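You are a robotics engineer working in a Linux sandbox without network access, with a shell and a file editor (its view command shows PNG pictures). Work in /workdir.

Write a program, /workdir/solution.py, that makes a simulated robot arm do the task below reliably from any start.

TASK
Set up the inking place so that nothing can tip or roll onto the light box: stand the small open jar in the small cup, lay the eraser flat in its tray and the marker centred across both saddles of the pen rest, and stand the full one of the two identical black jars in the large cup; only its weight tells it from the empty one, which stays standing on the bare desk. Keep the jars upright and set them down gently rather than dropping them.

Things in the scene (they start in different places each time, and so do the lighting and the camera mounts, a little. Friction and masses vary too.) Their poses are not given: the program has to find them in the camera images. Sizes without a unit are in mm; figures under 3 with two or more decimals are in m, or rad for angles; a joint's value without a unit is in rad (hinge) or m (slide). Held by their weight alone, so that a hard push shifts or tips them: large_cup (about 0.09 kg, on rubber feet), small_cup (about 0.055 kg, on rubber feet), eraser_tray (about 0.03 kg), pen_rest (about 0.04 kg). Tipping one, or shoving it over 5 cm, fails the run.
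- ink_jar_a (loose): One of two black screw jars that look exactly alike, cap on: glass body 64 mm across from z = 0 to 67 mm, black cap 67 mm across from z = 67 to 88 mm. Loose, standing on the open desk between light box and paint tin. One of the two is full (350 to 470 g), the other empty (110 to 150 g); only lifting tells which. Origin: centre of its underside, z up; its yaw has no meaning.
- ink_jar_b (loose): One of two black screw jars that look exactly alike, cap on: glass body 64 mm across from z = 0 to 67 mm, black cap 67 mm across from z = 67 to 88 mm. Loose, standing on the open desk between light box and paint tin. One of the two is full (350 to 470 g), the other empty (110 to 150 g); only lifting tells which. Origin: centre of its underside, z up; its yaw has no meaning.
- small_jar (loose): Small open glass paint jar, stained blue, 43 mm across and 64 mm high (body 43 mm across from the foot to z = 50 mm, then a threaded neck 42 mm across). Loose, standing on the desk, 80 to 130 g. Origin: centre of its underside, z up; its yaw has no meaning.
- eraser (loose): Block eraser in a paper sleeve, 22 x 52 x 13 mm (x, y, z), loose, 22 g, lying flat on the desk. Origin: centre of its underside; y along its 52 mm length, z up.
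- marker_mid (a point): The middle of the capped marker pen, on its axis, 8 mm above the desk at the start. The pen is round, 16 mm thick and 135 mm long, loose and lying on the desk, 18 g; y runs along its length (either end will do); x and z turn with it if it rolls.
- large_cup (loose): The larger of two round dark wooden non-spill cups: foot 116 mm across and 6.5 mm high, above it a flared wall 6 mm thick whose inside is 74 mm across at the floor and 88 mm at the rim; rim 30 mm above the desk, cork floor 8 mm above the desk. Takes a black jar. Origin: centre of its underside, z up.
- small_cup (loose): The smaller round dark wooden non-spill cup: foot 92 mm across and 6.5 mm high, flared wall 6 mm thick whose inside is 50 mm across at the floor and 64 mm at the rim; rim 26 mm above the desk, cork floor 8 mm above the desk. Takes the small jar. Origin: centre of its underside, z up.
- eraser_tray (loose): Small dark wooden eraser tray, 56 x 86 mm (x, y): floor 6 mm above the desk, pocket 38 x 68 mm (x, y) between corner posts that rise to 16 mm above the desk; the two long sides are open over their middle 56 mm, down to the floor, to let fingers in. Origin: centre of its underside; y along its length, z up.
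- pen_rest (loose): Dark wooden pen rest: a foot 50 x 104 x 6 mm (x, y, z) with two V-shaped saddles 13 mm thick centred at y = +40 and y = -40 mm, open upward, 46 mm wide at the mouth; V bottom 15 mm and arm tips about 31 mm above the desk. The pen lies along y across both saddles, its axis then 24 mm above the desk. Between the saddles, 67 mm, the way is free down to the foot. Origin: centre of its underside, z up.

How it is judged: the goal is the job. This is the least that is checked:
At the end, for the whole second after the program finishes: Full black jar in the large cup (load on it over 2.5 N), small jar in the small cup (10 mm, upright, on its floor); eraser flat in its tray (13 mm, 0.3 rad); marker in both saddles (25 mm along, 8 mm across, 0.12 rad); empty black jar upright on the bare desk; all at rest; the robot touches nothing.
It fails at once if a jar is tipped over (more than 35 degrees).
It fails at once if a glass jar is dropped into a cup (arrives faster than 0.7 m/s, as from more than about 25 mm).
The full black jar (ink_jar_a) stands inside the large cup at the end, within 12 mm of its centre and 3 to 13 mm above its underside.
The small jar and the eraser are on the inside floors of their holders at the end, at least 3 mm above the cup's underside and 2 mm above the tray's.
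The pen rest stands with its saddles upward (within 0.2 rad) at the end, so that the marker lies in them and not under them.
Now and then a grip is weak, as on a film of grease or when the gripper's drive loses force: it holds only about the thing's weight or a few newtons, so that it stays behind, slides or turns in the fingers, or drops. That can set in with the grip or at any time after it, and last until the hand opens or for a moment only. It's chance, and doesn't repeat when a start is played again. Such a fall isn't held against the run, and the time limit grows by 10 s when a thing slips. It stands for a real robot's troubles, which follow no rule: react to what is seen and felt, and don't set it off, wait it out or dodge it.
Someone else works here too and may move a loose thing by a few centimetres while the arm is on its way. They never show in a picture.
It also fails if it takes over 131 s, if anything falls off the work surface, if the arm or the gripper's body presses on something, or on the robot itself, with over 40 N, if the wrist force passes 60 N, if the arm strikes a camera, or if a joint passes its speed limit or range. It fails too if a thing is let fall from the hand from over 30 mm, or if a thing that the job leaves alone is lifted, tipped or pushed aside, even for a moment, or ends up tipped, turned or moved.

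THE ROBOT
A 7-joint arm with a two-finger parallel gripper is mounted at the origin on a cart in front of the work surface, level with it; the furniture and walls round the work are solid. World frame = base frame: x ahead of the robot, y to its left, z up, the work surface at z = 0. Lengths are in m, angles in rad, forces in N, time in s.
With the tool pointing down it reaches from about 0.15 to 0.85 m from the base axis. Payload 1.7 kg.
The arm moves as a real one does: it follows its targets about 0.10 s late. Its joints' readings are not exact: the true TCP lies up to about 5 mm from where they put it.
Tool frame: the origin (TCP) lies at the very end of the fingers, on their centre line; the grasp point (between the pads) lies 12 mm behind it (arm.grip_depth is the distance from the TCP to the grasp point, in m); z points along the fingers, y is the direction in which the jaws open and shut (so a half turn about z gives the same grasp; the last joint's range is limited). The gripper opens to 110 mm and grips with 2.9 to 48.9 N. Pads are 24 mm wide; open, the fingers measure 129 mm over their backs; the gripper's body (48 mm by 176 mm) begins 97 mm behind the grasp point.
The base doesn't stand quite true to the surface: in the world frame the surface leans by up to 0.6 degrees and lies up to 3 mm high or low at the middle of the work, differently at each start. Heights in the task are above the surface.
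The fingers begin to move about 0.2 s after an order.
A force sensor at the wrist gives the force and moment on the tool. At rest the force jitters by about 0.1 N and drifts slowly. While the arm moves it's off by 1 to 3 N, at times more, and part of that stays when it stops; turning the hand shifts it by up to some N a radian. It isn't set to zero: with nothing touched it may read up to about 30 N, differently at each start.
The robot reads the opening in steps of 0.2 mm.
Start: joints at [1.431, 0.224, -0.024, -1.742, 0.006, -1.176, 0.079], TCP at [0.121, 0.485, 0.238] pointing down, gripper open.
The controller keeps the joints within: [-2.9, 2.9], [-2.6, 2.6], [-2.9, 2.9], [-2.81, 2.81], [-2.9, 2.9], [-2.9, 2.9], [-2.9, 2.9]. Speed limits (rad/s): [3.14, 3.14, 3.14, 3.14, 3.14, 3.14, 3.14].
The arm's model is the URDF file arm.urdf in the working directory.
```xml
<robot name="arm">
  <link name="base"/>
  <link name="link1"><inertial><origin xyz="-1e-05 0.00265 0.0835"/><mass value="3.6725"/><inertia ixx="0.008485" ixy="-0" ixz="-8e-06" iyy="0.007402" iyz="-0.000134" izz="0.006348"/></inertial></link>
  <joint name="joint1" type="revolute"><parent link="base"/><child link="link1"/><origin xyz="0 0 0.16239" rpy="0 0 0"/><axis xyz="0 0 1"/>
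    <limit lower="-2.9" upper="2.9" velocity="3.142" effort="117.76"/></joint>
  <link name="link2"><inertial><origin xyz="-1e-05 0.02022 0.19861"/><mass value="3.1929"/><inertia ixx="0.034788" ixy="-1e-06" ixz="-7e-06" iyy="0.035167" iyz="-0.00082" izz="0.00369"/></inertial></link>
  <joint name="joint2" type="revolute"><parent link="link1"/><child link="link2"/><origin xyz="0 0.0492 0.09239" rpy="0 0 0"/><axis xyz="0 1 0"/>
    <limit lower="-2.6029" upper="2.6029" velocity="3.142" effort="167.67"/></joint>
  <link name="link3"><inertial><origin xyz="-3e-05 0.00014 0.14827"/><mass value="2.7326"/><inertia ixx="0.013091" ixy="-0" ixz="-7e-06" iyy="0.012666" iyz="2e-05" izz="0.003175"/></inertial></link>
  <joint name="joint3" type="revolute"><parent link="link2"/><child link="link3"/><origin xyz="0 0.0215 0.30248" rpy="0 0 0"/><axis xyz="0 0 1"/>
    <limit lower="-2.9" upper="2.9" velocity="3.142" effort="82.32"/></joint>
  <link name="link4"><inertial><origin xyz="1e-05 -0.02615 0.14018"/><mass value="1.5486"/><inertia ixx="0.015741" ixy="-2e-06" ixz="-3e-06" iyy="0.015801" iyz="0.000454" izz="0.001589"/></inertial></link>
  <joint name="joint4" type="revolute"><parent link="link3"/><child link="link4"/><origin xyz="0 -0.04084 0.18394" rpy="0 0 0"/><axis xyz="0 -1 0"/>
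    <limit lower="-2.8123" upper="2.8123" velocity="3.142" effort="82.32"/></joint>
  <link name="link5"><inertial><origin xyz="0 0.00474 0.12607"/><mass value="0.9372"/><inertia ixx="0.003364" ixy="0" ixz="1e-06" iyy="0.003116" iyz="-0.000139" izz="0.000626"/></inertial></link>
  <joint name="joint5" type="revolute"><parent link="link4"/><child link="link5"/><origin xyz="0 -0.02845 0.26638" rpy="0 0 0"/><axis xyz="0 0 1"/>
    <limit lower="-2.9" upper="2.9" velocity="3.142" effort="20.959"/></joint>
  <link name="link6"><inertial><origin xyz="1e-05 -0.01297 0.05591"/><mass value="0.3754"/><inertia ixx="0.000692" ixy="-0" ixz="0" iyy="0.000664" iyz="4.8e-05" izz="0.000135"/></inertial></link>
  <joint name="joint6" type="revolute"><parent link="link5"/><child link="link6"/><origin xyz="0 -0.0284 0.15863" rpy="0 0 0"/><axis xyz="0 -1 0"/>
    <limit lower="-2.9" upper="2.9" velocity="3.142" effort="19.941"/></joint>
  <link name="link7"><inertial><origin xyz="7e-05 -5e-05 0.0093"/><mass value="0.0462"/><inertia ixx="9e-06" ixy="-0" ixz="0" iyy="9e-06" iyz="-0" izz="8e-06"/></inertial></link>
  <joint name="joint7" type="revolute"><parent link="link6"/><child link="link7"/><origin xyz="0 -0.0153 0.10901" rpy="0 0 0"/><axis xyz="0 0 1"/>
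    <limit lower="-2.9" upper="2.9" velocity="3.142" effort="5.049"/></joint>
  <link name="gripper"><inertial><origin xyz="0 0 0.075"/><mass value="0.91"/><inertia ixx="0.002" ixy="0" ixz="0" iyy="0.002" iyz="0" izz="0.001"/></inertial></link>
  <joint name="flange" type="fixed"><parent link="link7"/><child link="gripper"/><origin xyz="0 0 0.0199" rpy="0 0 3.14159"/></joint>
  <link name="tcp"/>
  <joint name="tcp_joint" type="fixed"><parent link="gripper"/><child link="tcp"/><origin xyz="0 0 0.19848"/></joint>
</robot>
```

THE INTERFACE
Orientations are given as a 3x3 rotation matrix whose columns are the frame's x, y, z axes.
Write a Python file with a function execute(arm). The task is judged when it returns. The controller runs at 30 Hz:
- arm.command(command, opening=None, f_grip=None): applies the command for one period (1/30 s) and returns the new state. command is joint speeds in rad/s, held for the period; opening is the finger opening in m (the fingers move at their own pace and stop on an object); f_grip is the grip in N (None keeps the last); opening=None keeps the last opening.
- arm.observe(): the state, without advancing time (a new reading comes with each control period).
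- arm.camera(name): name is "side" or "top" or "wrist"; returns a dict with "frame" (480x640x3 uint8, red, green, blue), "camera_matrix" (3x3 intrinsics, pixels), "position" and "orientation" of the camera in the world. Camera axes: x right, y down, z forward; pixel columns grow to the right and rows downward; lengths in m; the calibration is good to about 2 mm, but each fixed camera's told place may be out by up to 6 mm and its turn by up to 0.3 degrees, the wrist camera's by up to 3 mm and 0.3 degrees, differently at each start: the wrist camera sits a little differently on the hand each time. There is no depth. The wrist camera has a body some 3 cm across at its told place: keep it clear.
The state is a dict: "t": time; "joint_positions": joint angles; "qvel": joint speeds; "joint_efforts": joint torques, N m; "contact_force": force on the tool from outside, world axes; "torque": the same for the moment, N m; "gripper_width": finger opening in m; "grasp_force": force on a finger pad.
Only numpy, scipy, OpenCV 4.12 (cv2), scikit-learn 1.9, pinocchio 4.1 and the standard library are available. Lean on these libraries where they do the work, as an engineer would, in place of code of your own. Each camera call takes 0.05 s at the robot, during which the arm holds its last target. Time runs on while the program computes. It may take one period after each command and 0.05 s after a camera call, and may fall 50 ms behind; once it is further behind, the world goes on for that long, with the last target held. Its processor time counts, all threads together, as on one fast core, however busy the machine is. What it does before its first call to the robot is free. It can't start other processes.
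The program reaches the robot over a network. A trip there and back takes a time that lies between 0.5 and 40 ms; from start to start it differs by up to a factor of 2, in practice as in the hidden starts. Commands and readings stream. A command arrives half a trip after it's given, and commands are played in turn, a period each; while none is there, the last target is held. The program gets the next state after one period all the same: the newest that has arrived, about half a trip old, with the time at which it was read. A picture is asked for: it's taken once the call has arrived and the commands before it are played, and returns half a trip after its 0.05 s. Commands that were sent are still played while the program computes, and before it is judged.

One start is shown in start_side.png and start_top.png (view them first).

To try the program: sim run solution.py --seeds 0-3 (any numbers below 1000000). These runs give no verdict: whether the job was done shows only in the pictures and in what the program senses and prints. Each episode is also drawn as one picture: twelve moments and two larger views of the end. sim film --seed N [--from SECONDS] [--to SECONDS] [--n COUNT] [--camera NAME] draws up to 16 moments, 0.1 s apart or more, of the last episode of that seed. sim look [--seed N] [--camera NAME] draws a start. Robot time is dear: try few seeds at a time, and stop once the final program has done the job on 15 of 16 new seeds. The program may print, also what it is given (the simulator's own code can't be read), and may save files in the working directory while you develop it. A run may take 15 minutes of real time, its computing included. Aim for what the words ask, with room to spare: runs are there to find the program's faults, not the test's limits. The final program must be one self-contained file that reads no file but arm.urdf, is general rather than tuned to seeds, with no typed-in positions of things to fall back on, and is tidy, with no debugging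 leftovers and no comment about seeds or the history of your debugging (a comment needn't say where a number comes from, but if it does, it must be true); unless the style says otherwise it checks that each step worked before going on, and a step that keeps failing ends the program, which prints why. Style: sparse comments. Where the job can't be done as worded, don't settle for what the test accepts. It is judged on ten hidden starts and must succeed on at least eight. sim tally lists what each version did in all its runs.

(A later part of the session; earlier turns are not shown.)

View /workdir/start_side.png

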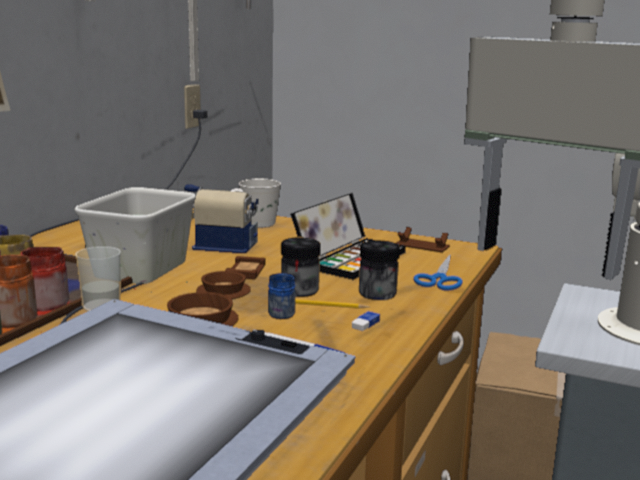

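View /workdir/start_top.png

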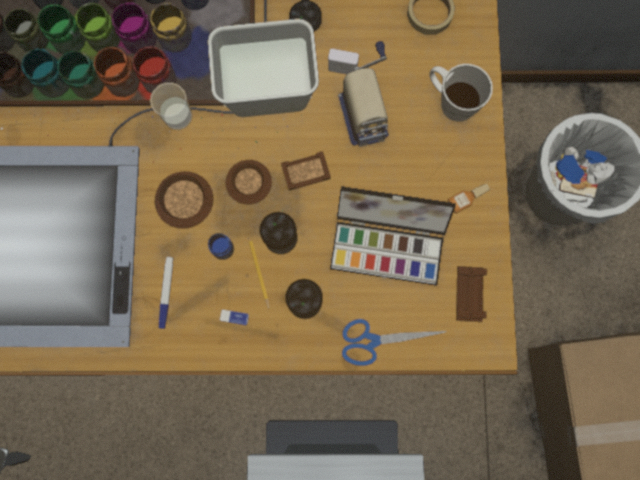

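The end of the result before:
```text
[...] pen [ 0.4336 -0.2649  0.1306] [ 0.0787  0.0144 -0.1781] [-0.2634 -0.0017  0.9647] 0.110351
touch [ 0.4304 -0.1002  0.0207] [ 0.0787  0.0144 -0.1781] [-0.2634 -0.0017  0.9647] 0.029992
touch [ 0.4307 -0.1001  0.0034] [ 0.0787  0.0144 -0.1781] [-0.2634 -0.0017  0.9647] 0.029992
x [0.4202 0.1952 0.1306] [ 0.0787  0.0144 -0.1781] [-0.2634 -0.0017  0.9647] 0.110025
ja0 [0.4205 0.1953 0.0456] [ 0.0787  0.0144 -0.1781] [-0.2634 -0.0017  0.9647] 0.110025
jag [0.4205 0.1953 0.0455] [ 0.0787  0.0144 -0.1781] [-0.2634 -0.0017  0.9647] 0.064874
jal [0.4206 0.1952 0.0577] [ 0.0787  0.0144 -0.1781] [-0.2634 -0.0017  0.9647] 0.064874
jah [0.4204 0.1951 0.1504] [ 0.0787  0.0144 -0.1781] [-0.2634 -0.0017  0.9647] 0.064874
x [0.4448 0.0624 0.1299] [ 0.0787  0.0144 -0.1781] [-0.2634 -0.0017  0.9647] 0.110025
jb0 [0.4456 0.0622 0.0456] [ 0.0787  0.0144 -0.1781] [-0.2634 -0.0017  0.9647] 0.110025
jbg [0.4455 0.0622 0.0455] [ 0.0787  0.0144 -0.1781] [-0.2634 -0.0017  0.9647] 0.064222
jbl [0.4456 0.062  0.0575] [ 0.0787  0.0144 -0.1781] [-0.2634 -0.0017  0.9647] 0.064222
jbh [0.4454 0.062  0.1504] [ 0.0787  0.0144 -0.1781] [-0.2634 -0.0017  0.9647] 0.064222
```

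View /workdir/m0.png

View /workdir/m1.png

View /workdir/pics/film_2_0.png

```bash
cd /workdir; cat > v2.py <<'E'
import pickle,cv2,numpy as np
np.set_printoptions(precision=2,suppress=True,linewidth=200)
L,P=pickle.load(open('d/p2.pkl','rb'))
T=[l for l in L if l['tag']=='touch'][-55:]
for l in T: print('%.2f %.4f %.4f'%(l['t'],l['pc'][2],l['pm'][2]),l['contact_force'])
T=[l for l in L if l['tag'][:2] in('ja','jb') and len(l['tag'])==3]
for l in T[::4]: print(l['tag'],'%.2f %.4f %.4f w%.4f g%.1f'%(l['t'],l['pc'][2],l['pm'][2],l['gripper_width'],l['grasp_force']),l['contact_force'],l['torque'],l['joint_efforts'][[1,3,5]])
E
python v2.py
```

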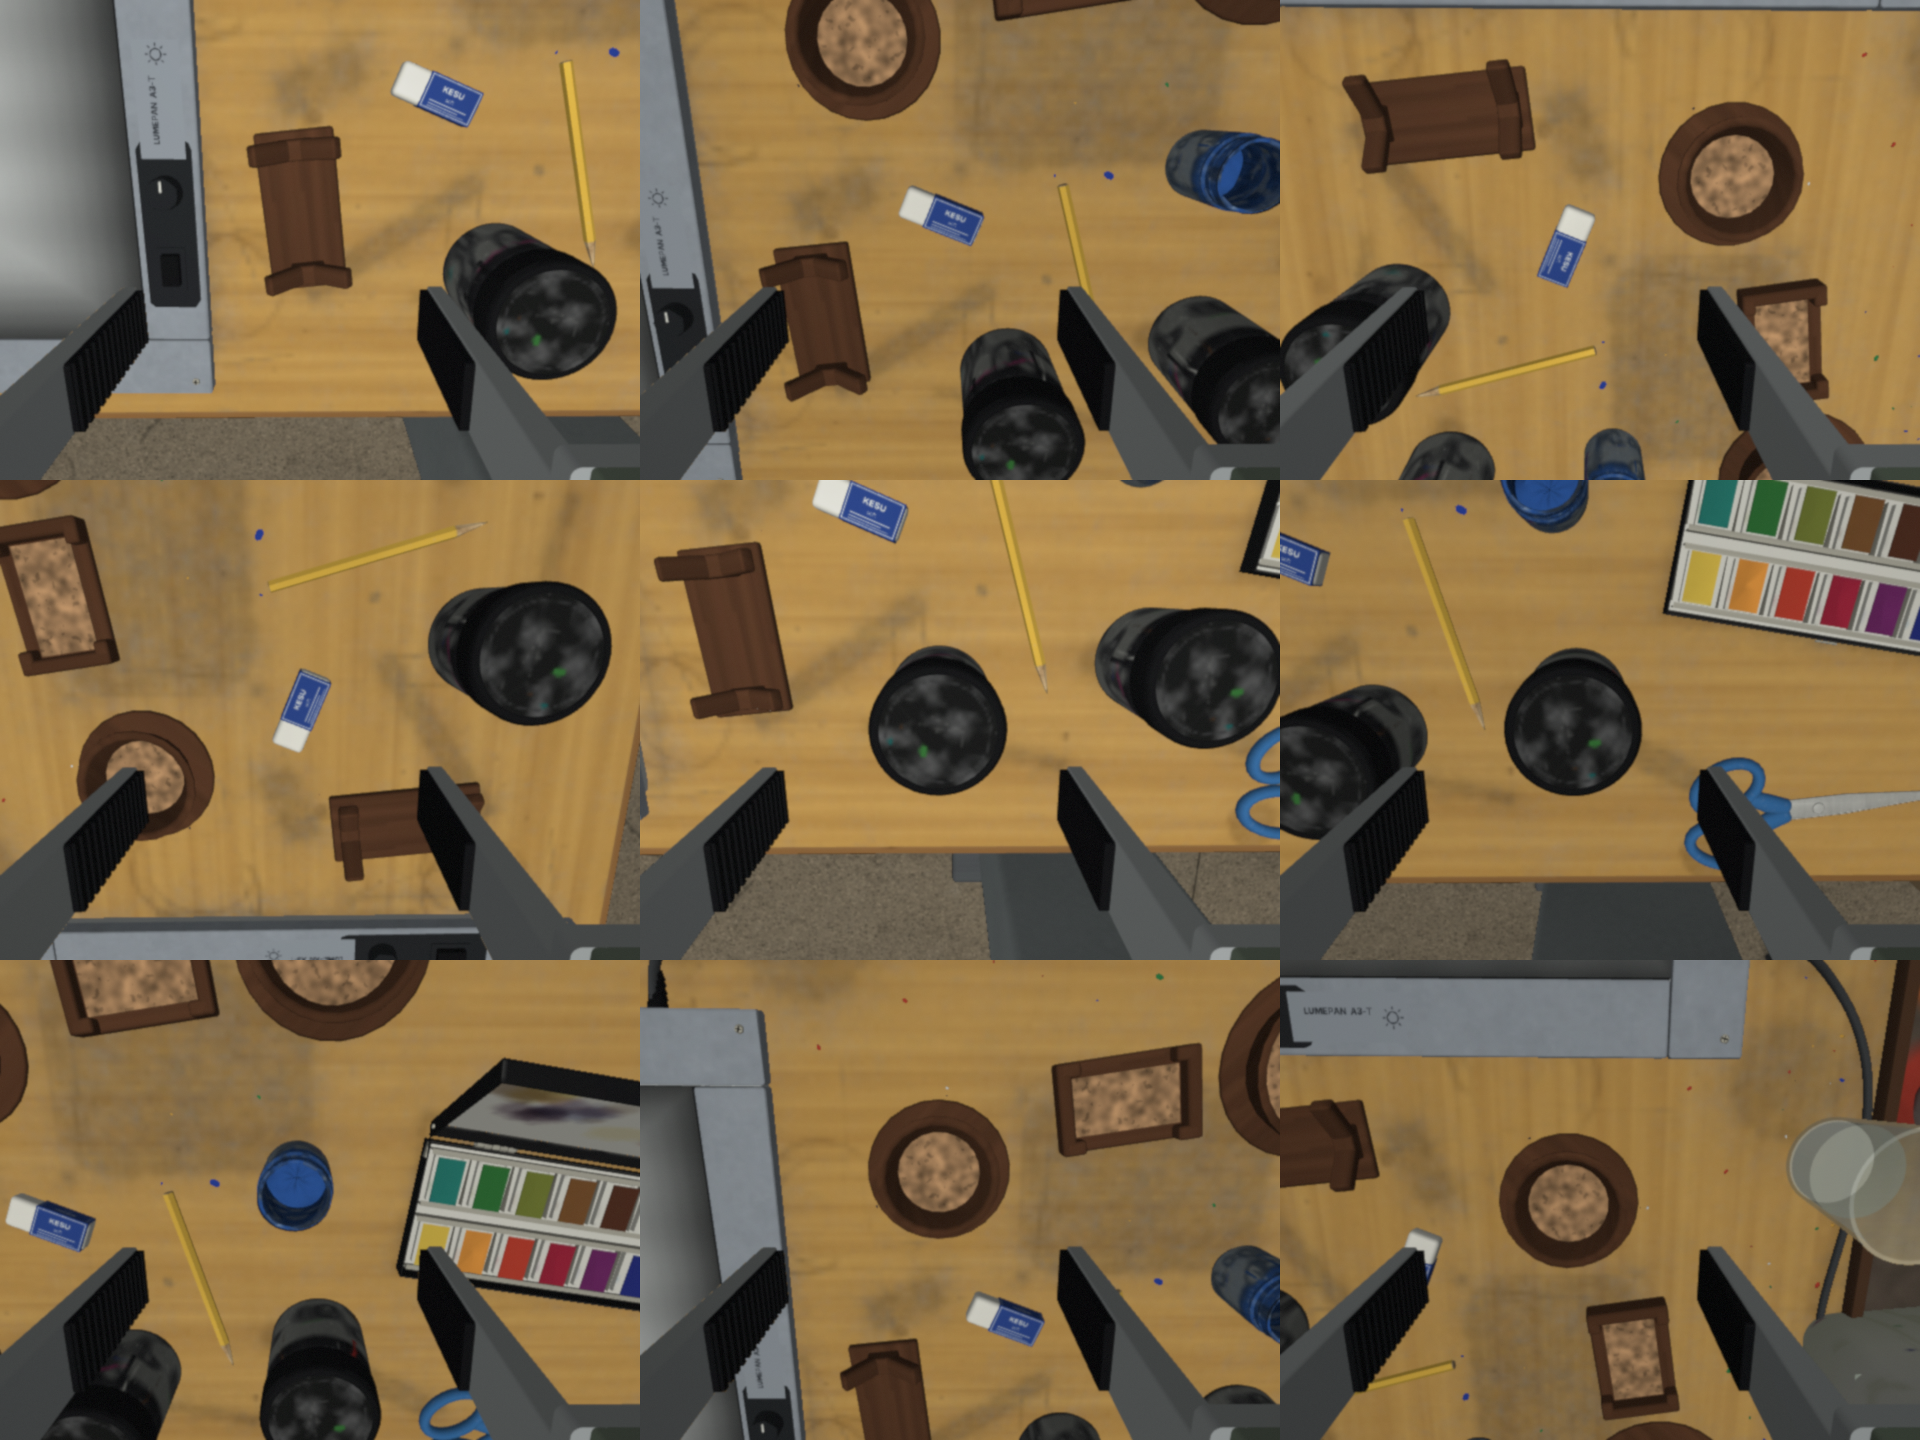

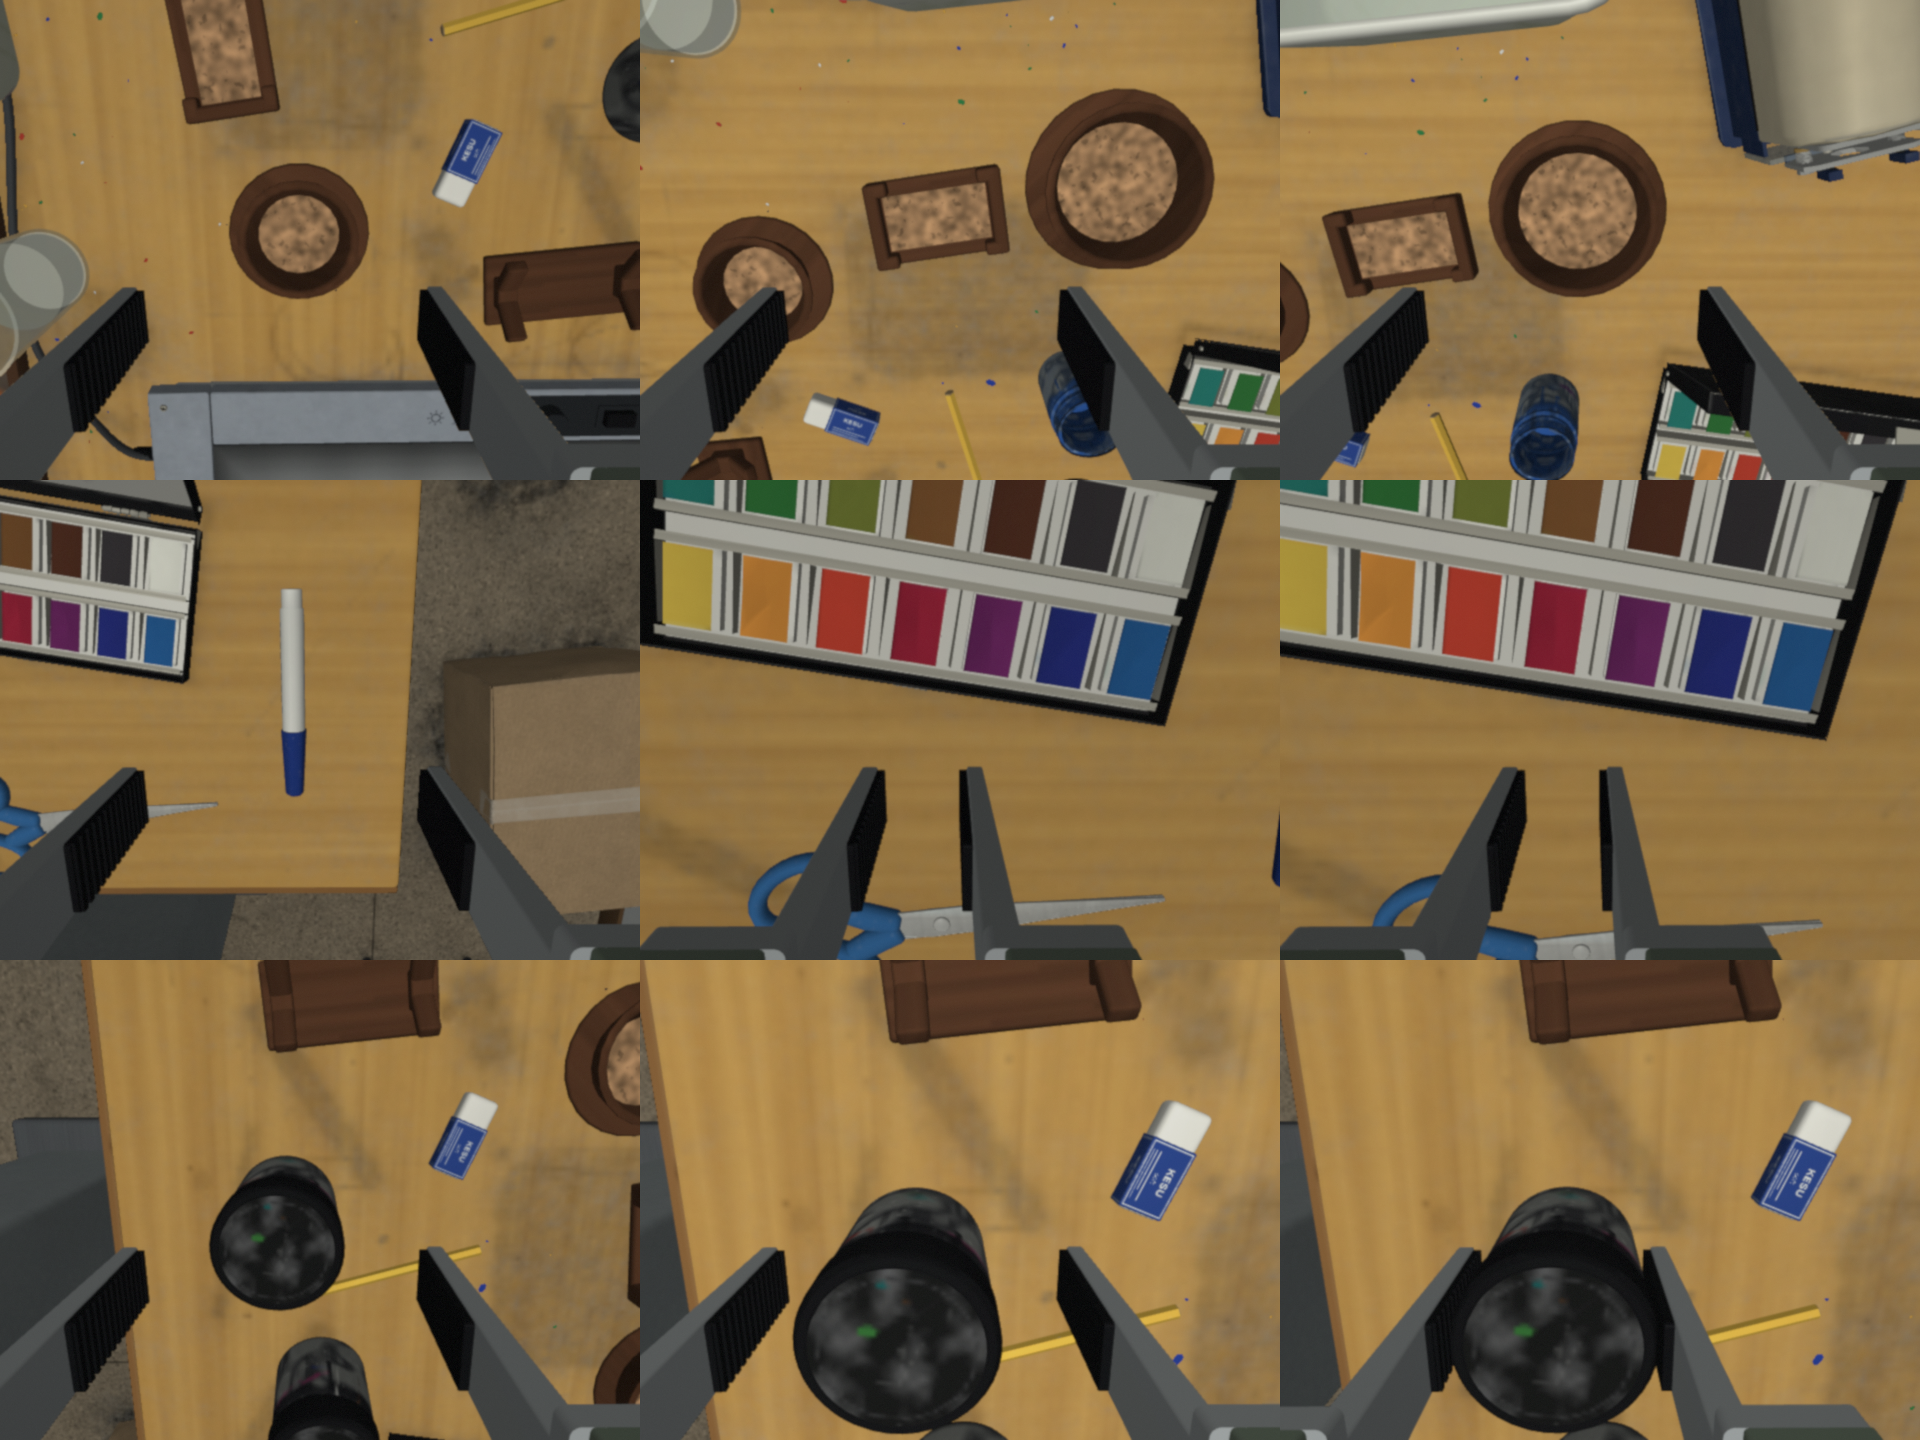

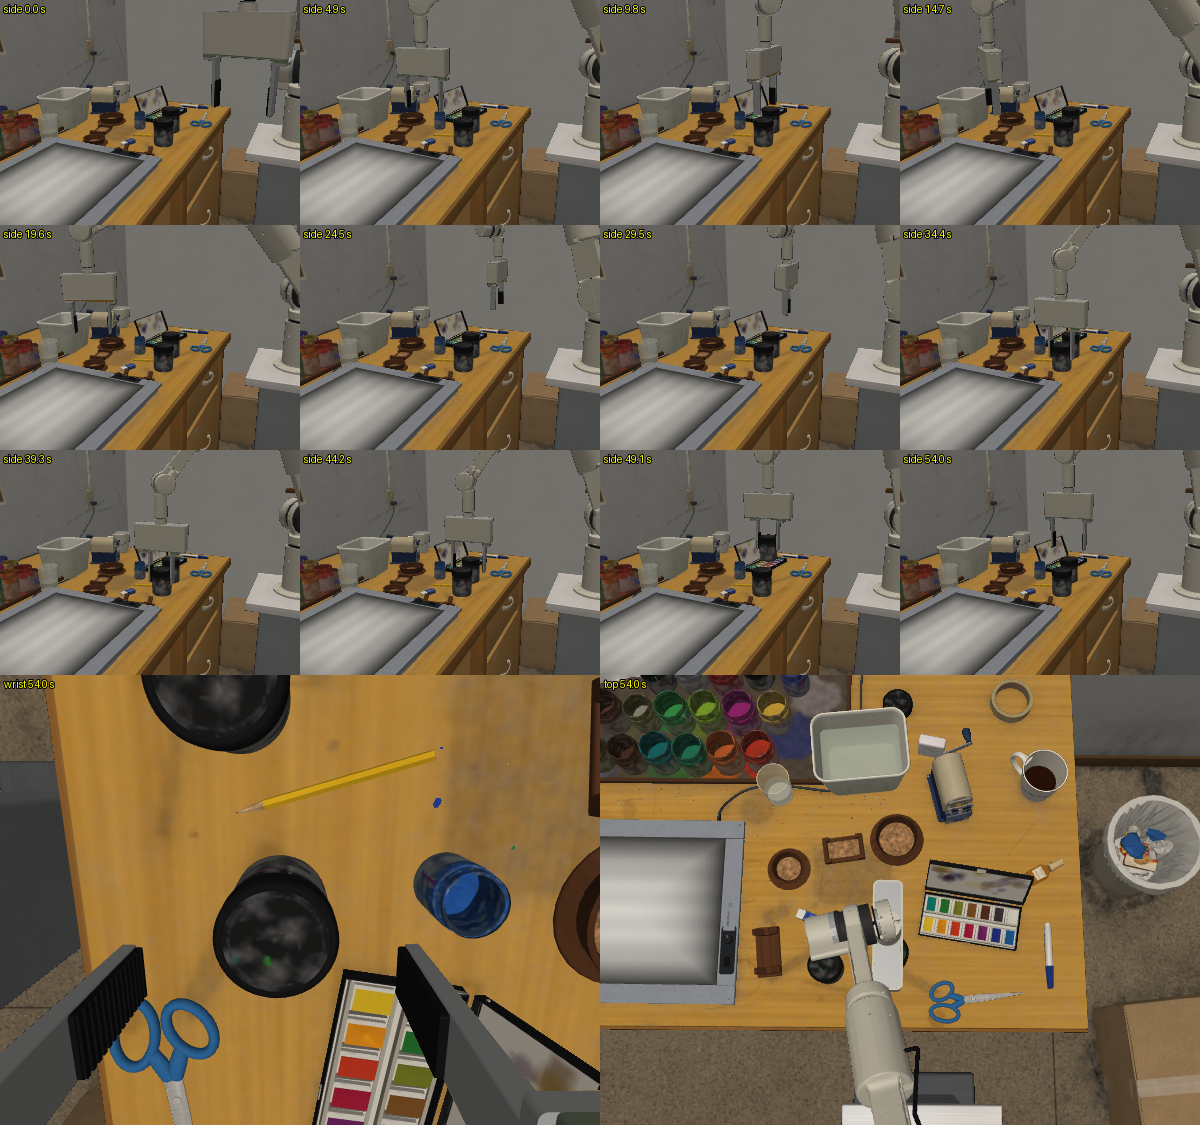

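```text
26.77 0.0200 0.0197 [  9.34   7.18 -20.26]
26.80 0.0200 0.0196 [  8.97   7.42 -19.42]
26.83 0.0200 0.0197 [  8.69   7.65 -19.7 ]
26.87 0.0200 0.0198 [  8.73   7.69 -19.4 ]
26.90 0.0200 0.0201 [  9.1    7.54 -19.49]
26.93 0.0200 0.0203 [  9.43   7.74 -19.42]
26.97 0.0200 0.0204 [  9.06   7.56 -19.19]
27.00 0.0200 0.0206 [  8.98   7.62 -19.16]
27.03 0.0200 0.0206 [  9.33   7.47 -19.02]
27.07 0.0200 0.0207 [  9.51   7.62 -19.49]
27.10 0.0200 0.0207 [  9.54   7.71 -19.46]
27.20 0.0193 0.0207 [  9.2    7.54 -19.36]
27.23 0.0187 0.0207 [  9.3    7.8  -19.66]
27.27 0.0180 0.0207 [  9.62   7.69 -19.24]
27.30 0.0173 0.0204 [  9.78   7.53 -19.88]
27.33 0.0167 0.0200 [  9.63   8.01 -19.74]
27.37 0.0160 0.0195 [  9.32   7.74 -19.71]
27.40 0.0153 0.0188 [  9.39   7.62 -19.11]
27.43 0.0147 0.0181 [  9.48   7.46 -19.04]
27.47 0.0140 0.0173 [  9.37   8.15 -18.74]
27.50 0.0133 0.0165 [  9.63   8.23 -18.53]
27.53 0.0127 0.0157 [  9.82   7.76 -18.99]
27.57 0.0120 0.0149 [  9.3    7.98 -19.3 ]
27.60 0.0113 0.0141 [  9.18   7.94 -18.88]
27.63 0.0107 0.0133 [  9.04   7.97 -18.73]
27.67 0.0100 0.0126 [  8.91   7.89 -19.61]
27.70 0.0093 0.0118 [  9.21   7.7  -19.55]
27.73 0.0087 0.0111 [  9.26   7.57 -19.45]
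27.77 0.0080 0.0104 [  9.33   7.99 -19.03]
27.80 0.0073 0.0097 [  9.58   8.11 -19.2 ]
27.83 0.0067 0.0091 [  9.     8.04 -19.22]
27.87 0.0060 0.0084 [  9.03   7.15 -19.17]
27.90 0.0053 0.0077 [  9.69   7.23 -19.39]
27.93 0.0047 0.0070 [  8.87   7.07 -19.46]
27.97 0.0040 0.0063 [  9.32   7.36 -19.5 ]
28.00 0.0033 0.0057 [  9.46   7.73 -19.08]
28.03 0.0027 0.0050 [  9.64   7.91 -18.78]
28.07 0.0020 0.0043 [  9.41   7.61 -18.89]
28.10 0.0013 0.0037 [  9.76   7.6  -19.12]
28.13 0.0007 0.0034 [5.9  9.62 8.13]
28.17 0.0007 0.0034 [5.35 9.48 9.65]
28.20 0.0007 0.0034 [ 4.29  9.45 10.44]
28.23 0.0007 0.0034 [ 3.85  9.47 10.87]
28.27 0.0007 0.0034 [ 3.49  9.69 11.05]
28.30 0.0007 0.0034 [ 3.3   9.74 11.45]
28.33 0.0007 0.0034 [ 3.29  9.71 11.43]
28.37 0.0007 0.0034 [ 3.03  9.64 11.57]
28.40 0.0007 0.0034 [ 3.08  9.68 11.59]
28.43 0.0007 0.0034 [ 3.06  9.78 11.53]
28.47 0.0007 0.0034 [ 3.17  9.74 11.73]
28.50 0.0007 0.0034 [ 3.06  9.54 11.57]
28.53 0.0007 0.0034 [ 3.16  9.76 11.74]
28.57 0.0007 0.0034 [ 3.1   9.64 11.66]
28.60 0.0007 0.0034 [ 3.22  9.77 11.64]
28.63 0.0007 0.0034 [ 3.14  9.67 11.66]
ja0 32.02 0.0450 0.0463 w0.1100 g0.0 [  4.46  12.   -19.7 ] [ 0.35 -0.34 -0.13] [-29.46   7.47   0.11]
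ja0 32.15 0.0450 0.0452 w0.1100 g0.0 [  4.92  11.79 -18.88] [ 0.36 -0.35 -0.12] [-25.19   6.2    0.32]
ja0 32.28 0.0450 0.0456 w0.1100 g0.0 [  5.02  11.71 -19.43] [ 0.34 -0.35 -0.12] [-24.3    5.57   0.25]
ja0 32.42 0.0450 0.0457 w0.1100 g0.0 [  4.64  11.77 -19.17] [ 0.35 -0.34 -0.12] [-24.41   5.79   0.29]
ja0 32.55 0.0450 0.0456 w0.1100 g0.0 [  4.78  11.68 -19.35] [ 0.34 -0.35 -0.13] [-24.53   5.84   0.3 ]
ja0 32.68 0.0450 0.0456 w0.1100 g0.0 [  4.79  11.65 -19.19] [ 0.34 -0.35 -0.12] [-24.46   5.76   0.39]
jag 32.88 0.0450 0.0456 w0.1100 g0.0 [  4.88  11.67 -19.22] [ 0.35 -0.34 -0.12] [-24.55   5.82   0.3 ]
jag 33.02 0.0450 0.0456 w0.1100 g0.0 [  4.58  11.76 -19.25] [ 0.35 -0.34 -0.13] [-24.49   5.82   0.38]
jag 33.15 0.0450 0.0456 w0.1012 g0.0 [  4.82  11.77 -19.1 ] [ 0.35 -0.35 -0.12] [-24.48   5.79   0.35]
jag 33.28 0.0450 0.0456 w0.0807 g0.0 [  4.64  11.71 -19.2 ] [ 0.35 -0.34 -0.12] [-24.45   5.82   0.3 ]
jag 33.42 0.0450 0.0455 w0.0649 g25.0 [  4.74  11.75 -18.72] [ 0.32 -0.28 -0.11] [-24.48   5.99   0.28]
jag 33.55 0.0450 0.0455 w0.0649 g25.0 [  4.78  11.74 -18.91] [ 0.33 -0.3  -0.13] [-24.45   5.89   0.24]
jag 33.68 0.0450 0.0456 w0.0649 g25.0 [  4.7   11.73 -18.88] [ 0.32 -0.3  -0.12] [-24.46   5.89   0.21]
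jag 33.82 0.0450 0.0455 w0.0649 g25.0 [  4.77  11.68 -18.83] [ 0.32 -0.29 -0.13] [-24.5    5.94   0.19]
jag 33.95 0.0450 0.0456 w0.0649 g25.0 [  4.65  11.73 -18.8 ] [ 0.33 -0.29 -0.12] [-24.48   5.95   0.23]
jag 34.08 0.0450 0.0455 w0.0649 g25.0 [  4.9   11.74 -18.79] [ 0.33 -0.29 -0.12] [-24.53   5.9    0.24]
jag 34.22 0.0450 0.0455 w0.0649 g25.0 [  4.6   11.74 -18.86] [ 0.33 -0.29 -0.12] [-24.48   5.97   0.31]
jag 34.35 0.0450 0.0455 w0.0649 g25.0 [  4.84  11.7  -18.84] [ 0.33 -0.29 -0.12] [-24.5    5.97   0.3 ]
jal 34.54 0.0461 0.0456 w0.0649 g25.0 [  4.65  12.13 -20.34] [ 0.36 -0.35 -0.13] [-25.89   6.31  -0.16]
jal 34.67 0.0503 0.0471 w0.0649 g25.0 [  4.84  12.   -20.61] [ 0.36 -0.35 -0.12] [-26.96   9.24  -0.45]
jal 34.81 0.0551 0.0518 w0.0649 g25.0 [  4.97  12.46 -20.55] [ 0.36 -0.34 -0.13] [-24.63   9.03  -0.43]
jal 34.94 0.0570 0.0564 w0.0649 g25.0 [  4.8   11.63 -20.85] [ 0.35 -0.36 -0.12] [-22.53   8.59  -0.28]
jal 35.08 0.0570 0.0576 w0.0649 g25.0 [  5.03  11.71 -20.88] [ 0.35 -0.36 -0.13] [-23.62   8.93  -0.45]
jal 35.21 0.0570 0.0576 w0.0649 g25.0 [  4.88  11.87 -20.9 ] [ 0.36 -0.35 -0.12] [-22.68   9.19  -0.37]
jal 35.34 0.0570 0.0576 w0.0649 g25.0 [  4.94  11.78 -20.6 ] [ 0.36 -0.36 -0.13] [-22.14   9.16  -0.35]
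jal 35.48 0.0570 0.0577 w0.0649 g25.0 [  4.67  11.82 -20.98] [ 0.36 -0.35 -0.12] [-21.67   8.99  -0.29]
jal 35.61 0.0570 0.0577 w0.0649 g25.0 [  4.88  11.65 -21.  ] [ 0.36 -0.35 -0.12] [-21.1    9.01  -0.3 ]
jal 35.74 0.0570 0.0577 w0.0649 g25.0 [  4.86  11.55 -21.12] [ 0.34 -0.36 -0.12] [-20.69   9.06  -0.41]
jal 35.88 0.0570 0.0577 w0.0649 g25.0 [  4.86  11.6  -21.05] [ 0.35 -0.35 -0.12] [-20.14   9.01  -0.41]
jah 36.07 0.0571 0.0577 w0.0649 g25.0 [  5.03  11.78 -20.96] [ 0.36 -0.36 -0.12] [-19.52   9.09  -0.38]
jah 36.20 0.0696 0.0590 w0.0649 g25.0 [  4.18  11.32 -22.19] [ 0.37 -0.36 -0.12] [-35.26  10.79  -0.8 ]
jah 36.33 0.1035 0.0772 w0.0649 g25.0 [  4.32  10.41 -21.45] [ 0.36 -0.35 -0.11] [-33.69  12.03  -0.78]
jah 36.47 0.1374 0.1133 w0.0649 g25.0 [  4.58  11.13 -20.74] [ 0.36 -0.35 -0.13] [-18.53   9.99  -0.25]
jah 36.60 0.1499 0.1432 w0.0649 g25.0 [  5.52  13.05 -19.94] [ 0.35 -0.34 -0.12] [-10.14   7.63   0.07]
jah 36.73 0.1500 0.1507 w0.0649 g25.0 [  4.59  11.91 -20.63] [ 0.36 -0.34 -0.12] [-17.23   9.64  -0.29]
jah 36.87 0.1500 0.1506 w0.0649 g25.0 [  4.7   11.56 -20.61] [ 0.35 -0.35 -0.12] [-15.94   9.53  -0.42]
jah 37.00 0.1500 0.1504 w0.0649 g25.0 [  5.11  11.8  -20.51] [ 0.35 -0.35 -0.12] [-16.17   9.45  -0.38]
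jah 37.13 0.1500 0.1504 w0.0649 g25.0 [  4.99  11.72 -20.81] [ 0.35 -0.35 -0.12] [-16.26   9.45  -0.36]
jah 37.27 0.1500 0.1504 w0.0649 g25.0 [  5.01  11.71 -20.63] [ 0.36 -0.35 -0.12] [-16.59   9.46  -0.32]
jah 37.40 0.1500 0.1504 w0.0649 g25.0 [  5.03  11.78 -20.65] [ 0.36 -0.35 -0.12] [-16.94   9.47  -0.41]
jah 37.71 0.1467 0.1504 w0.0649 g25.0 [  5.    11.72 -20.48] [ 0.36 -0.35 -0.13] [-13.9    7.94   0.33]
jah 37.84 0.1222 0.1427 w0.0649 g25.0 [  4.13  11.7  -18.24] [ 0.36 -0.35 -0.11] [-4.81  4.72  0.66]
jah 37.98 0.0848 0.1134 w0.0649 g25.0 [  6.31  11.11 -19.41] [ 0.36 -0.35 -0.12] [-11.18   6.9    0.51]
jah 38.11 0.0603 0.0773 w0.0649 g25.0 [  4.56  11.15 -20.26] [ 0.36 -0.36 -0.13] [-26.58   8.98  -0.05]
jah 38.24 0.0570 0.0584 w0.0649 g25.0 [  4.32  10.78 -21.05] [ 0.34 -0.35 -0.13] [-30.29   8.46   0.15]
jah 38.38 0.0570 0.0571 w0.0649 g25.0 [  5.07  11.4  -20.42] [ 0.36 -0.37 -0.12] [-25.32   7.43   0.27]
jah 38.51 0.0570 0.0575 w0.0649 g25.0 [  4.83  11.51 -20.5 ] [ 0.36 -0.35 -0.12] [-24.42   7.22   0.37]
jah 38.64 0.0570 0.0577 w0.0649 g25.0 [  4.91  11.86 -20.7 ] [ 0.36 -0.35 -0.12] [-24.56   6.94   0.35]
jah 38.77 0.0570 0.0577 w0.0649 g25.0 [  4.95  11.75 -20.57] [ 0.36 -0.35 -0.13] [-24.69   6.85   0.31]
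jad 38.91 0.0565 0.0577 w0.0649 g25.0 [  4.94  11.61 -20.64] [ 0.35 -0.35 -0.12] [-23.62   6.43   0.42]
jad 39.04 0.0529 0.0572 w0.0649 g25.0 [  5.04  12.06 -20.59] [ 0.35 -0.34 -0.12] [-16.16   6.04   0.39]
jad 39.17 0.0479 0.0528 w0.0649 g25.0 [  3.99  12.42 -20.67] [ 0.37 -0.35 -0.11] [-18.6    6.22   0.3 ]
jad 39.31 0.0452 0.0475 w0.0649 g25.0 [  4.6   11.8  -21.05] [ 0.35 -0.35 -0.11] [-21.48   6.56   0.27]
jad 39.44 0.0450 0.0455 w0.0649 g25.0 [  4.74  11.68 -17.42] [ 0.33 -0.29 -0.12] [-20.04   6.24   0.47]
jad 39.58 0.0450 0.0455 w0.0649 g25.0 [  4.46  11.59 -16.75] [ 0.28 -0.21 -0.13] [-20.17   6.22   0.57]
jad 39.71 0.0450 0.0455 w0.0649 g25.0 [  4.34  11.39 -16.47] [ 0.28 -0.18 -0.13] [-20.2    6.19   0.57]
jad 39.84 0.0450 0.0455 w0.0649 g25.0 [  4.31  11.52 -16.35] [ 0.26 -0.18 -0.12] [-20.26   6.16   0.61]
jao 39.98 0.0450 0.0455 w0.0649 g25.0 [  4.28  11.46 -16.33] [ 0.26 -0.17 -0.13] [-20.24   6.12   0.58]
jao 40.11 0.0450 0.0455 w0.0660 g0.0 [  4.96  11.77 -19.04] [ 0.34 -0.37 -0.12] [-20.2    6.09   0.48]
jao 40.24 0.0450 0.0455 w0.0836 g0.0 [  4.89  11.83 -19.11] [ 0.35 -0.35 -0.12] [-20.33   6.15   0.34]
jao 40.38 0.0450 0.0455 w0.1045 g0.0 [  4.88  11.77 -19.23] [ 0.36 -0.35 -0.12] [-20.2    6.07   0.32]
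jao 40.51 0.0450 0.0455 w0.1097 g0.0 [  4.92  11.76 -19.15] [ 0.34 -0.35 -0.12] [-20.23   6.04   0.29]
jao 40.64 0.0450 0.0455 w0.1100 g0.0 [  4.95  11.88 -19.28] [ 0.34 -0.35 -0.13] [-20.2    5.98   0.27]
jao 40.77 0.0450 0.0455 w0.1100 g0.0 [  4.97  11.86 -19.  ] [ 0.35 -0.35 -0.12] [-20.25   6.04   0.3 ]
jb0 43.21 0.0450 0.0470 w0.1100 g0.0 [  4.86  11.81 -19.84] [ 0.34 -0.35 -0.12] [-28.48   7.37   0.12]
jb0 43.34 0.0450 0.0456 w0.1100 g0.0 [  4.69  11.77 -19.26] [ 0.35 -0.34 -0.13] [-23.55   6.09   0.39]
jb0 43.48 0.0450 0.0457 w0.1100 g0.0 [  4.89  11.85 -19.14] [ 0.35 -0.34 -0.11] [-23.53   5.67   0.29]
jb0 43.61 0.0450 0.0457 w0.1100 g0.0 [  4.77  11.73 -19.28] [ 0.36 -0.35 -0.13] [-23.57   5.61   0.29]
jb0 43.74 0.0450 0.0456 w0.1100 g0.0 [  4.67  11.86 -19.27] [ 0.35 -0.34 -0.12] [-23.13   5.79   0.37]
jb0 43.88 0.0450 0.0456 w0.1100 g0.0 [  4.82  11.74 -19.24] [ 0.35 -0.34 -0.12] [-22.78   5.64   0.36]
jbg 44.07 0.0450 0.0456 w0.1100 g0.0 [  4.81  11.85 -19.31] [ 0.35 -0.35 -0.13] [-22.27   5.66   0.36]
jbg 44.20 0.0450 0.0456 w0.1100 g0.0 [  4.71  11.91 -19.25] [ 0.35 -0.34 -0.12] [-21.93   5.67   0.4 ]
jbg 44.33 0.0450 0.0456 w0.1012 g0.0 [  4.61  11.7  -19.26] [ 0.35 -0.35 -0.12] [-21.5    5.72   0.36]
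jbg 44.47 0.0450 0.0456 w0.0807 g0.0 [  4.66  11.8  -19.26] [ 0.35 -0.35 -0.13] [-21.16   5.72   0.36]
jbg 44.60 0.0450 0.0455 w0.0642 g25.0 [  4.35  11.47 -19.12] [ 0.34 -0.24 -0.12] [-20.77   6.04   0.24]
jbg 44.73 0.0450 0.0455 w0.0642 g25.0 [  4.11  11.6  -18.5 ] [ 0.32 -0.25 -0.13] [-20.41   6.15   0.18]
jbg 44.87 0.0450 0.0455 w0.0642 g25.0 [  4.25  11.58 -18.34] [ 0.31 -0.23 -0.13] [-20.07   6.04   0.18]
jbg 45.00 0.0450 0.0455 w0.0642 g25.0 [  4.37  11.68 -18.26] [ 0.31 -0.23 -0.13] [-19.72   6.07   0.24]
jbg 45.13 0.0450 0.0455 w0.0642 g25.0 [  4.25  11.53 -18.28] [ 0.31 -0.25 -0.12] [-19.68   6.13   0.13]
jbg 45.27 0.0450 0.0455 w0.0642 g25.0 [  4.12  11.68 -18.25] [ 0.31 -0.24 -0.12] [-19.71   6.09   0.2 ]
jbg 45.40 0.0450 0.0455 w0.0642 g25.0 [  4.23  11.53 -18.32] [ 0.3  -0.23 -0.13] [-19.75   6.07   0.19]
jbg 45.53 0.0450 0.0455 w0.0642 g25.0 [  4.23  11.54 -18.23] [ 0.31 -0.24 -0.13] [-19.73   6.07   0.16]
jbl 45.73 0.0461 0.0455 w0.0642 g25.0 [  4.26  11.45 -18.36] [ 0.31 -0.24 -0.13] [-22.43   6.47  -0.04]
jbl 45.86 0.0503 0.0463 w0.0642 g25.0 [  5.02  11.54 -23.65] [ 0.38 -0.36 -0.13] [-28.32   9.61  -0.4 ]
jbl 45.99 0.0551 0.0511 w0.0642 g25.0 [  4.94  11.37 -23.75] [ 0.37 -0.35 -0.12] [-25.13   9.73  -0.29]
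jbl 46.12 0.0570 0.0561 w0.0642 g25.0 [  4.44  11.51 -22.81] [ 0.37 -0.36 -0.12] [-22.71   9.09  -0.3 ]
jbl 46.26 0.0570 0.0574 w0.0642 g25.0 [  4.94  11.48 -23.15] [ 0.36 -0.34 -0.12] [-24.12   9.44  -0.37]
jbl 46.39 0.0570 0.0574 w0.0642 g25.0 [  4.67  11.74 -23.33] [ 0.35 -0.34 -0.13] [-23.62   9.78  -0.42]
jbl 46.52 0.0570 0.0575 w0.0642 g25.0 [  4.94  11.83 -23.63] [ 0.36 -0.34 -0.13] [-23.34   9.68  -0.31]
jbl 46.66 0.0570 0.0575 w0.0642 g25.0 [  4.9   11.67 -23.22] [ 0.36 -0.35 -0.13] [-23.09   9.64  -0.31]
jbl 46.79 0.0570 0.0575 w0.0642 g25.0 [  4.79  11.9  -23.22] [ 0.36 -0.34 -0.13] [-22.92   9.68  -0.32]
jbl 46.92 0.0570 0.0575 w0.0642 g25.0 [  4.78  11.64 -23.3 ] [ 0.35 -0.35 -0.12] [-22.74   9.64  -0.34]
jbl 47.06 0.0570 0.0575 w0.0642 g25.0 [  4.81  11.8  -23.38] [ 0.36 -0.36 -0.12] [-22.48   9.67  -0.38]
jbh 47.26 0.0571 0.0575 w0.0642 g25.0 [  4.82  11.65 -23.26] [ 0.36 -0.35 -0.12] [-22.28   9.72  -0.3 ]
jbh 47.39 0.0696 0.0591 w0.0642 g25.0 [  5.16  12.15 -24.59] [ 0.36 -0.37 -0.11] [-35.51  11.52  -0.82]
jbh 47.52 0.1035 0.0775 w0.0642 g25.0 [  4.72  11.64 -26.17] [ 0.36 -0.35 -0.14] [-34.27  12.83  -0.81]
jbh 47.66 0.1374 0.1136 w0.0642 g25.0 [  4.68  11.16 -25.11] [ 0.35 -0.35 -0.12] [-18.56  10.66  -0.25]
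jbh 47.79 0.1499 0.1435 w0.0642 g25.0 [  5.83  12.13 -21.7 ] [ 0.35 -0.36 -0.13] [-9.99  8.31  0.07]
jbh 47.92 0.1500 0.1510 w0.0642 g25.0 [  5.8   12.19 -23.37] [ 0.36 -0.35 -0.11] [-16.76  10.44  -0.3 ]
jbh 48.06 0.1500 0.1507 w0.0642 g25.0 [  5.29  11.86 -23.38] [ 0.37 -0.36 -0.13] [-16.2   10.26  -0.39]
jbh 48.19 0.1500 0.1504 w0.0642 g25.0 [  5.07  11.71 -23.52] [ 0.37 -0.35 -0.12] [-16.35  10.23  -0.32]
jbh 48.33 0.1500 0.1504 w0.0642 g25.0 [  4.77  11.68 -23.29] [ 0.36 -0.35 -0.13] [-16.37  10.18  -0.32]
jbh 48.46 0.1500 0.1504 w0.0642 g25.0 [  4.76  11.54 -23.3 ] [ 0.36 -0.34 -0.12] [-16.75  10.28  -0.39]
jbh 48.59 0.1500 0.1504 w0.0642 g25.0 [  4.92  11.66 -23.21] [ 0.36 -0.35 -0.13] [-17.1   10.28  -0.38]
jbh 48.90 0.1467 0.1504 w0.0642 g25.0 [  4.84  11.65 -22.99] [ 0.35 -0.35 -0.13] [-14.01   8.78   0.37]
jbh 49.03 0.1222 0.1428 w0.0642 g25.0 [  7.34  10.02 -19.86] [ 0.37 -0.38 -0.11] [-4.7   5.33  0.77]
jbh 49.17 0.0848 0.1134 w0.0642 g25.0 [  4.37  12.29 -22.42] [ 0.36 -0.35 -0.12] [-11.08   7.59   0.5 ]
jbh 49.30 0.0603 0.0773 w0.0642 g25.0 [  5.81  13.11 -22.46] [ 0.35 -0.35 -0.13] [-27.09   9.78  -0.06]
jbh 49.43 0.0570 0.0584 w0.0642 g25.0 [  4.3   11.29 -24.03] [ 0.35 -0.31 -0.13] [-30.96   9.24   0.08]
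jbh 49.57 0.0570 0.0571 w0.0642 g25.0 [  4.83  11.72 -22.95] [ 0.35 -0.37 -0.12] [-25.62   7.93   0.29]
jbh 49.70 0.0570 0.0576 w0.0642 g25.0 [  4.93  11.44 -23.  ] [ 0.35 -0.36 -0.12] [-24.58   7.76   0.35]
jbh 49.83 0.0570 0.0577 w0.0642 g25.0 [  4.9   11.67 -23.22] [ 0.35 -0.35 -0.12] [-24.8    7.56   0.31]
jbh 49.97 0.0570 0.0577 w0.0642 g25.0 [  4.81  11.73 -23.39] [ 0.36 -0.34 -0.13] [-24.41   7.25   0.33]
jbd 50.10 0.0565 0.0577 w0.0642 g25.0 [  5.02  11.84 -23.25] [ 0.36 -0.35 -0.12] [-22.93   6.95   0.34]
jbd 50.23 0.0529 0.0571 w0.0642 g25.0 [  5.04  12.04 -22.67] [ 0.35 -0.34 -0.13] [-16.51   6.57   0.42]
jbd 50.37 0.0479 0.0526 w0.0642 g25.0 [  5.22  11.57 -23.11] [ 0.36 -0.36 -0.12] [-18.94   6.73   0.35]
jbd 50.50 0.0452 0.0474 w0.0642 g25.0 [  4.51  11.61 -23.63] [ 0.37 -0.35 -0.13] [-21.76   7.05   0.18]
jbd 50.63 0.0450 0.0455 w0.0642 g25.0 [  4.28  11.45 -17.85] [ 0.27 -0.25 -0.14] [-19.66   6.84   0.52]
jbd 50.77 0.0450 0.0455 w0.0642 g25.0 [  4.07  11.52 -18.19] [ 0.29 -0.18 -0.13] [-20.41   6.75   0.56]
jbd 50.90 0.0450 0.0455 w0.0642 g25.0 [  3.92  11.37 -18.42] [ 0.3  -0.17 -0.12] [-20.42   6.76   0.54]
jbd 51.03 0.0450 0.0455 w0.0642 g25.0 [  4.01  11.57 -18.29] [ 0.3  -0.17 -0.12] [-20.49   6.64   0.61]
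jbo 51.17 0.0450 0.0455 w0.0642 g25.0 [  4.07  11.38 -18.5 ] [ 0.3  -0.18 -0.12] [-20.51   6.61   0.63]
jbo 51.30 0.0450 0.0455 w0.0654 g0.0 [  4.94  11.55 -18.94] [ 0.35 -0.34 -0.13] [-20.45   6.54   0.6 ]
jbo 51.43 0.0450 0.0455 w0.0830 g0.0 [  4.89  11.68 -19.43] [ 0.35 -0.34 -0.12] [-20.52   6.6    0.31]
jbo 51.57 0.0450 0.0455 w0.1040 g0.0 [  4.78  11.83 -19.54] [ 0.34 -0.35 -0.12] [-20.47   6.48   0.27]
jbo 51.70 0.0450 0.0455 w0.1097 g0.0 [  4.84  11.7  -19.27] [ 0.36 -0.34 -0.13] [-20.46   6.45   0.27]
jbo 51.83 0.0450 0.0455 w0.1100 g0.0 [  4.75  11.71 -19.34] [ 0.34 -0.34 -0.12] [-20.45   6.38   0.25]
jbo 51.97 0.0450 0.0455 w0.1100 g0.0 [  4.98  11.78 -19.47] [ 0.34 -0.36 -0.12] [-20.46   6.28   0.3 ]
```

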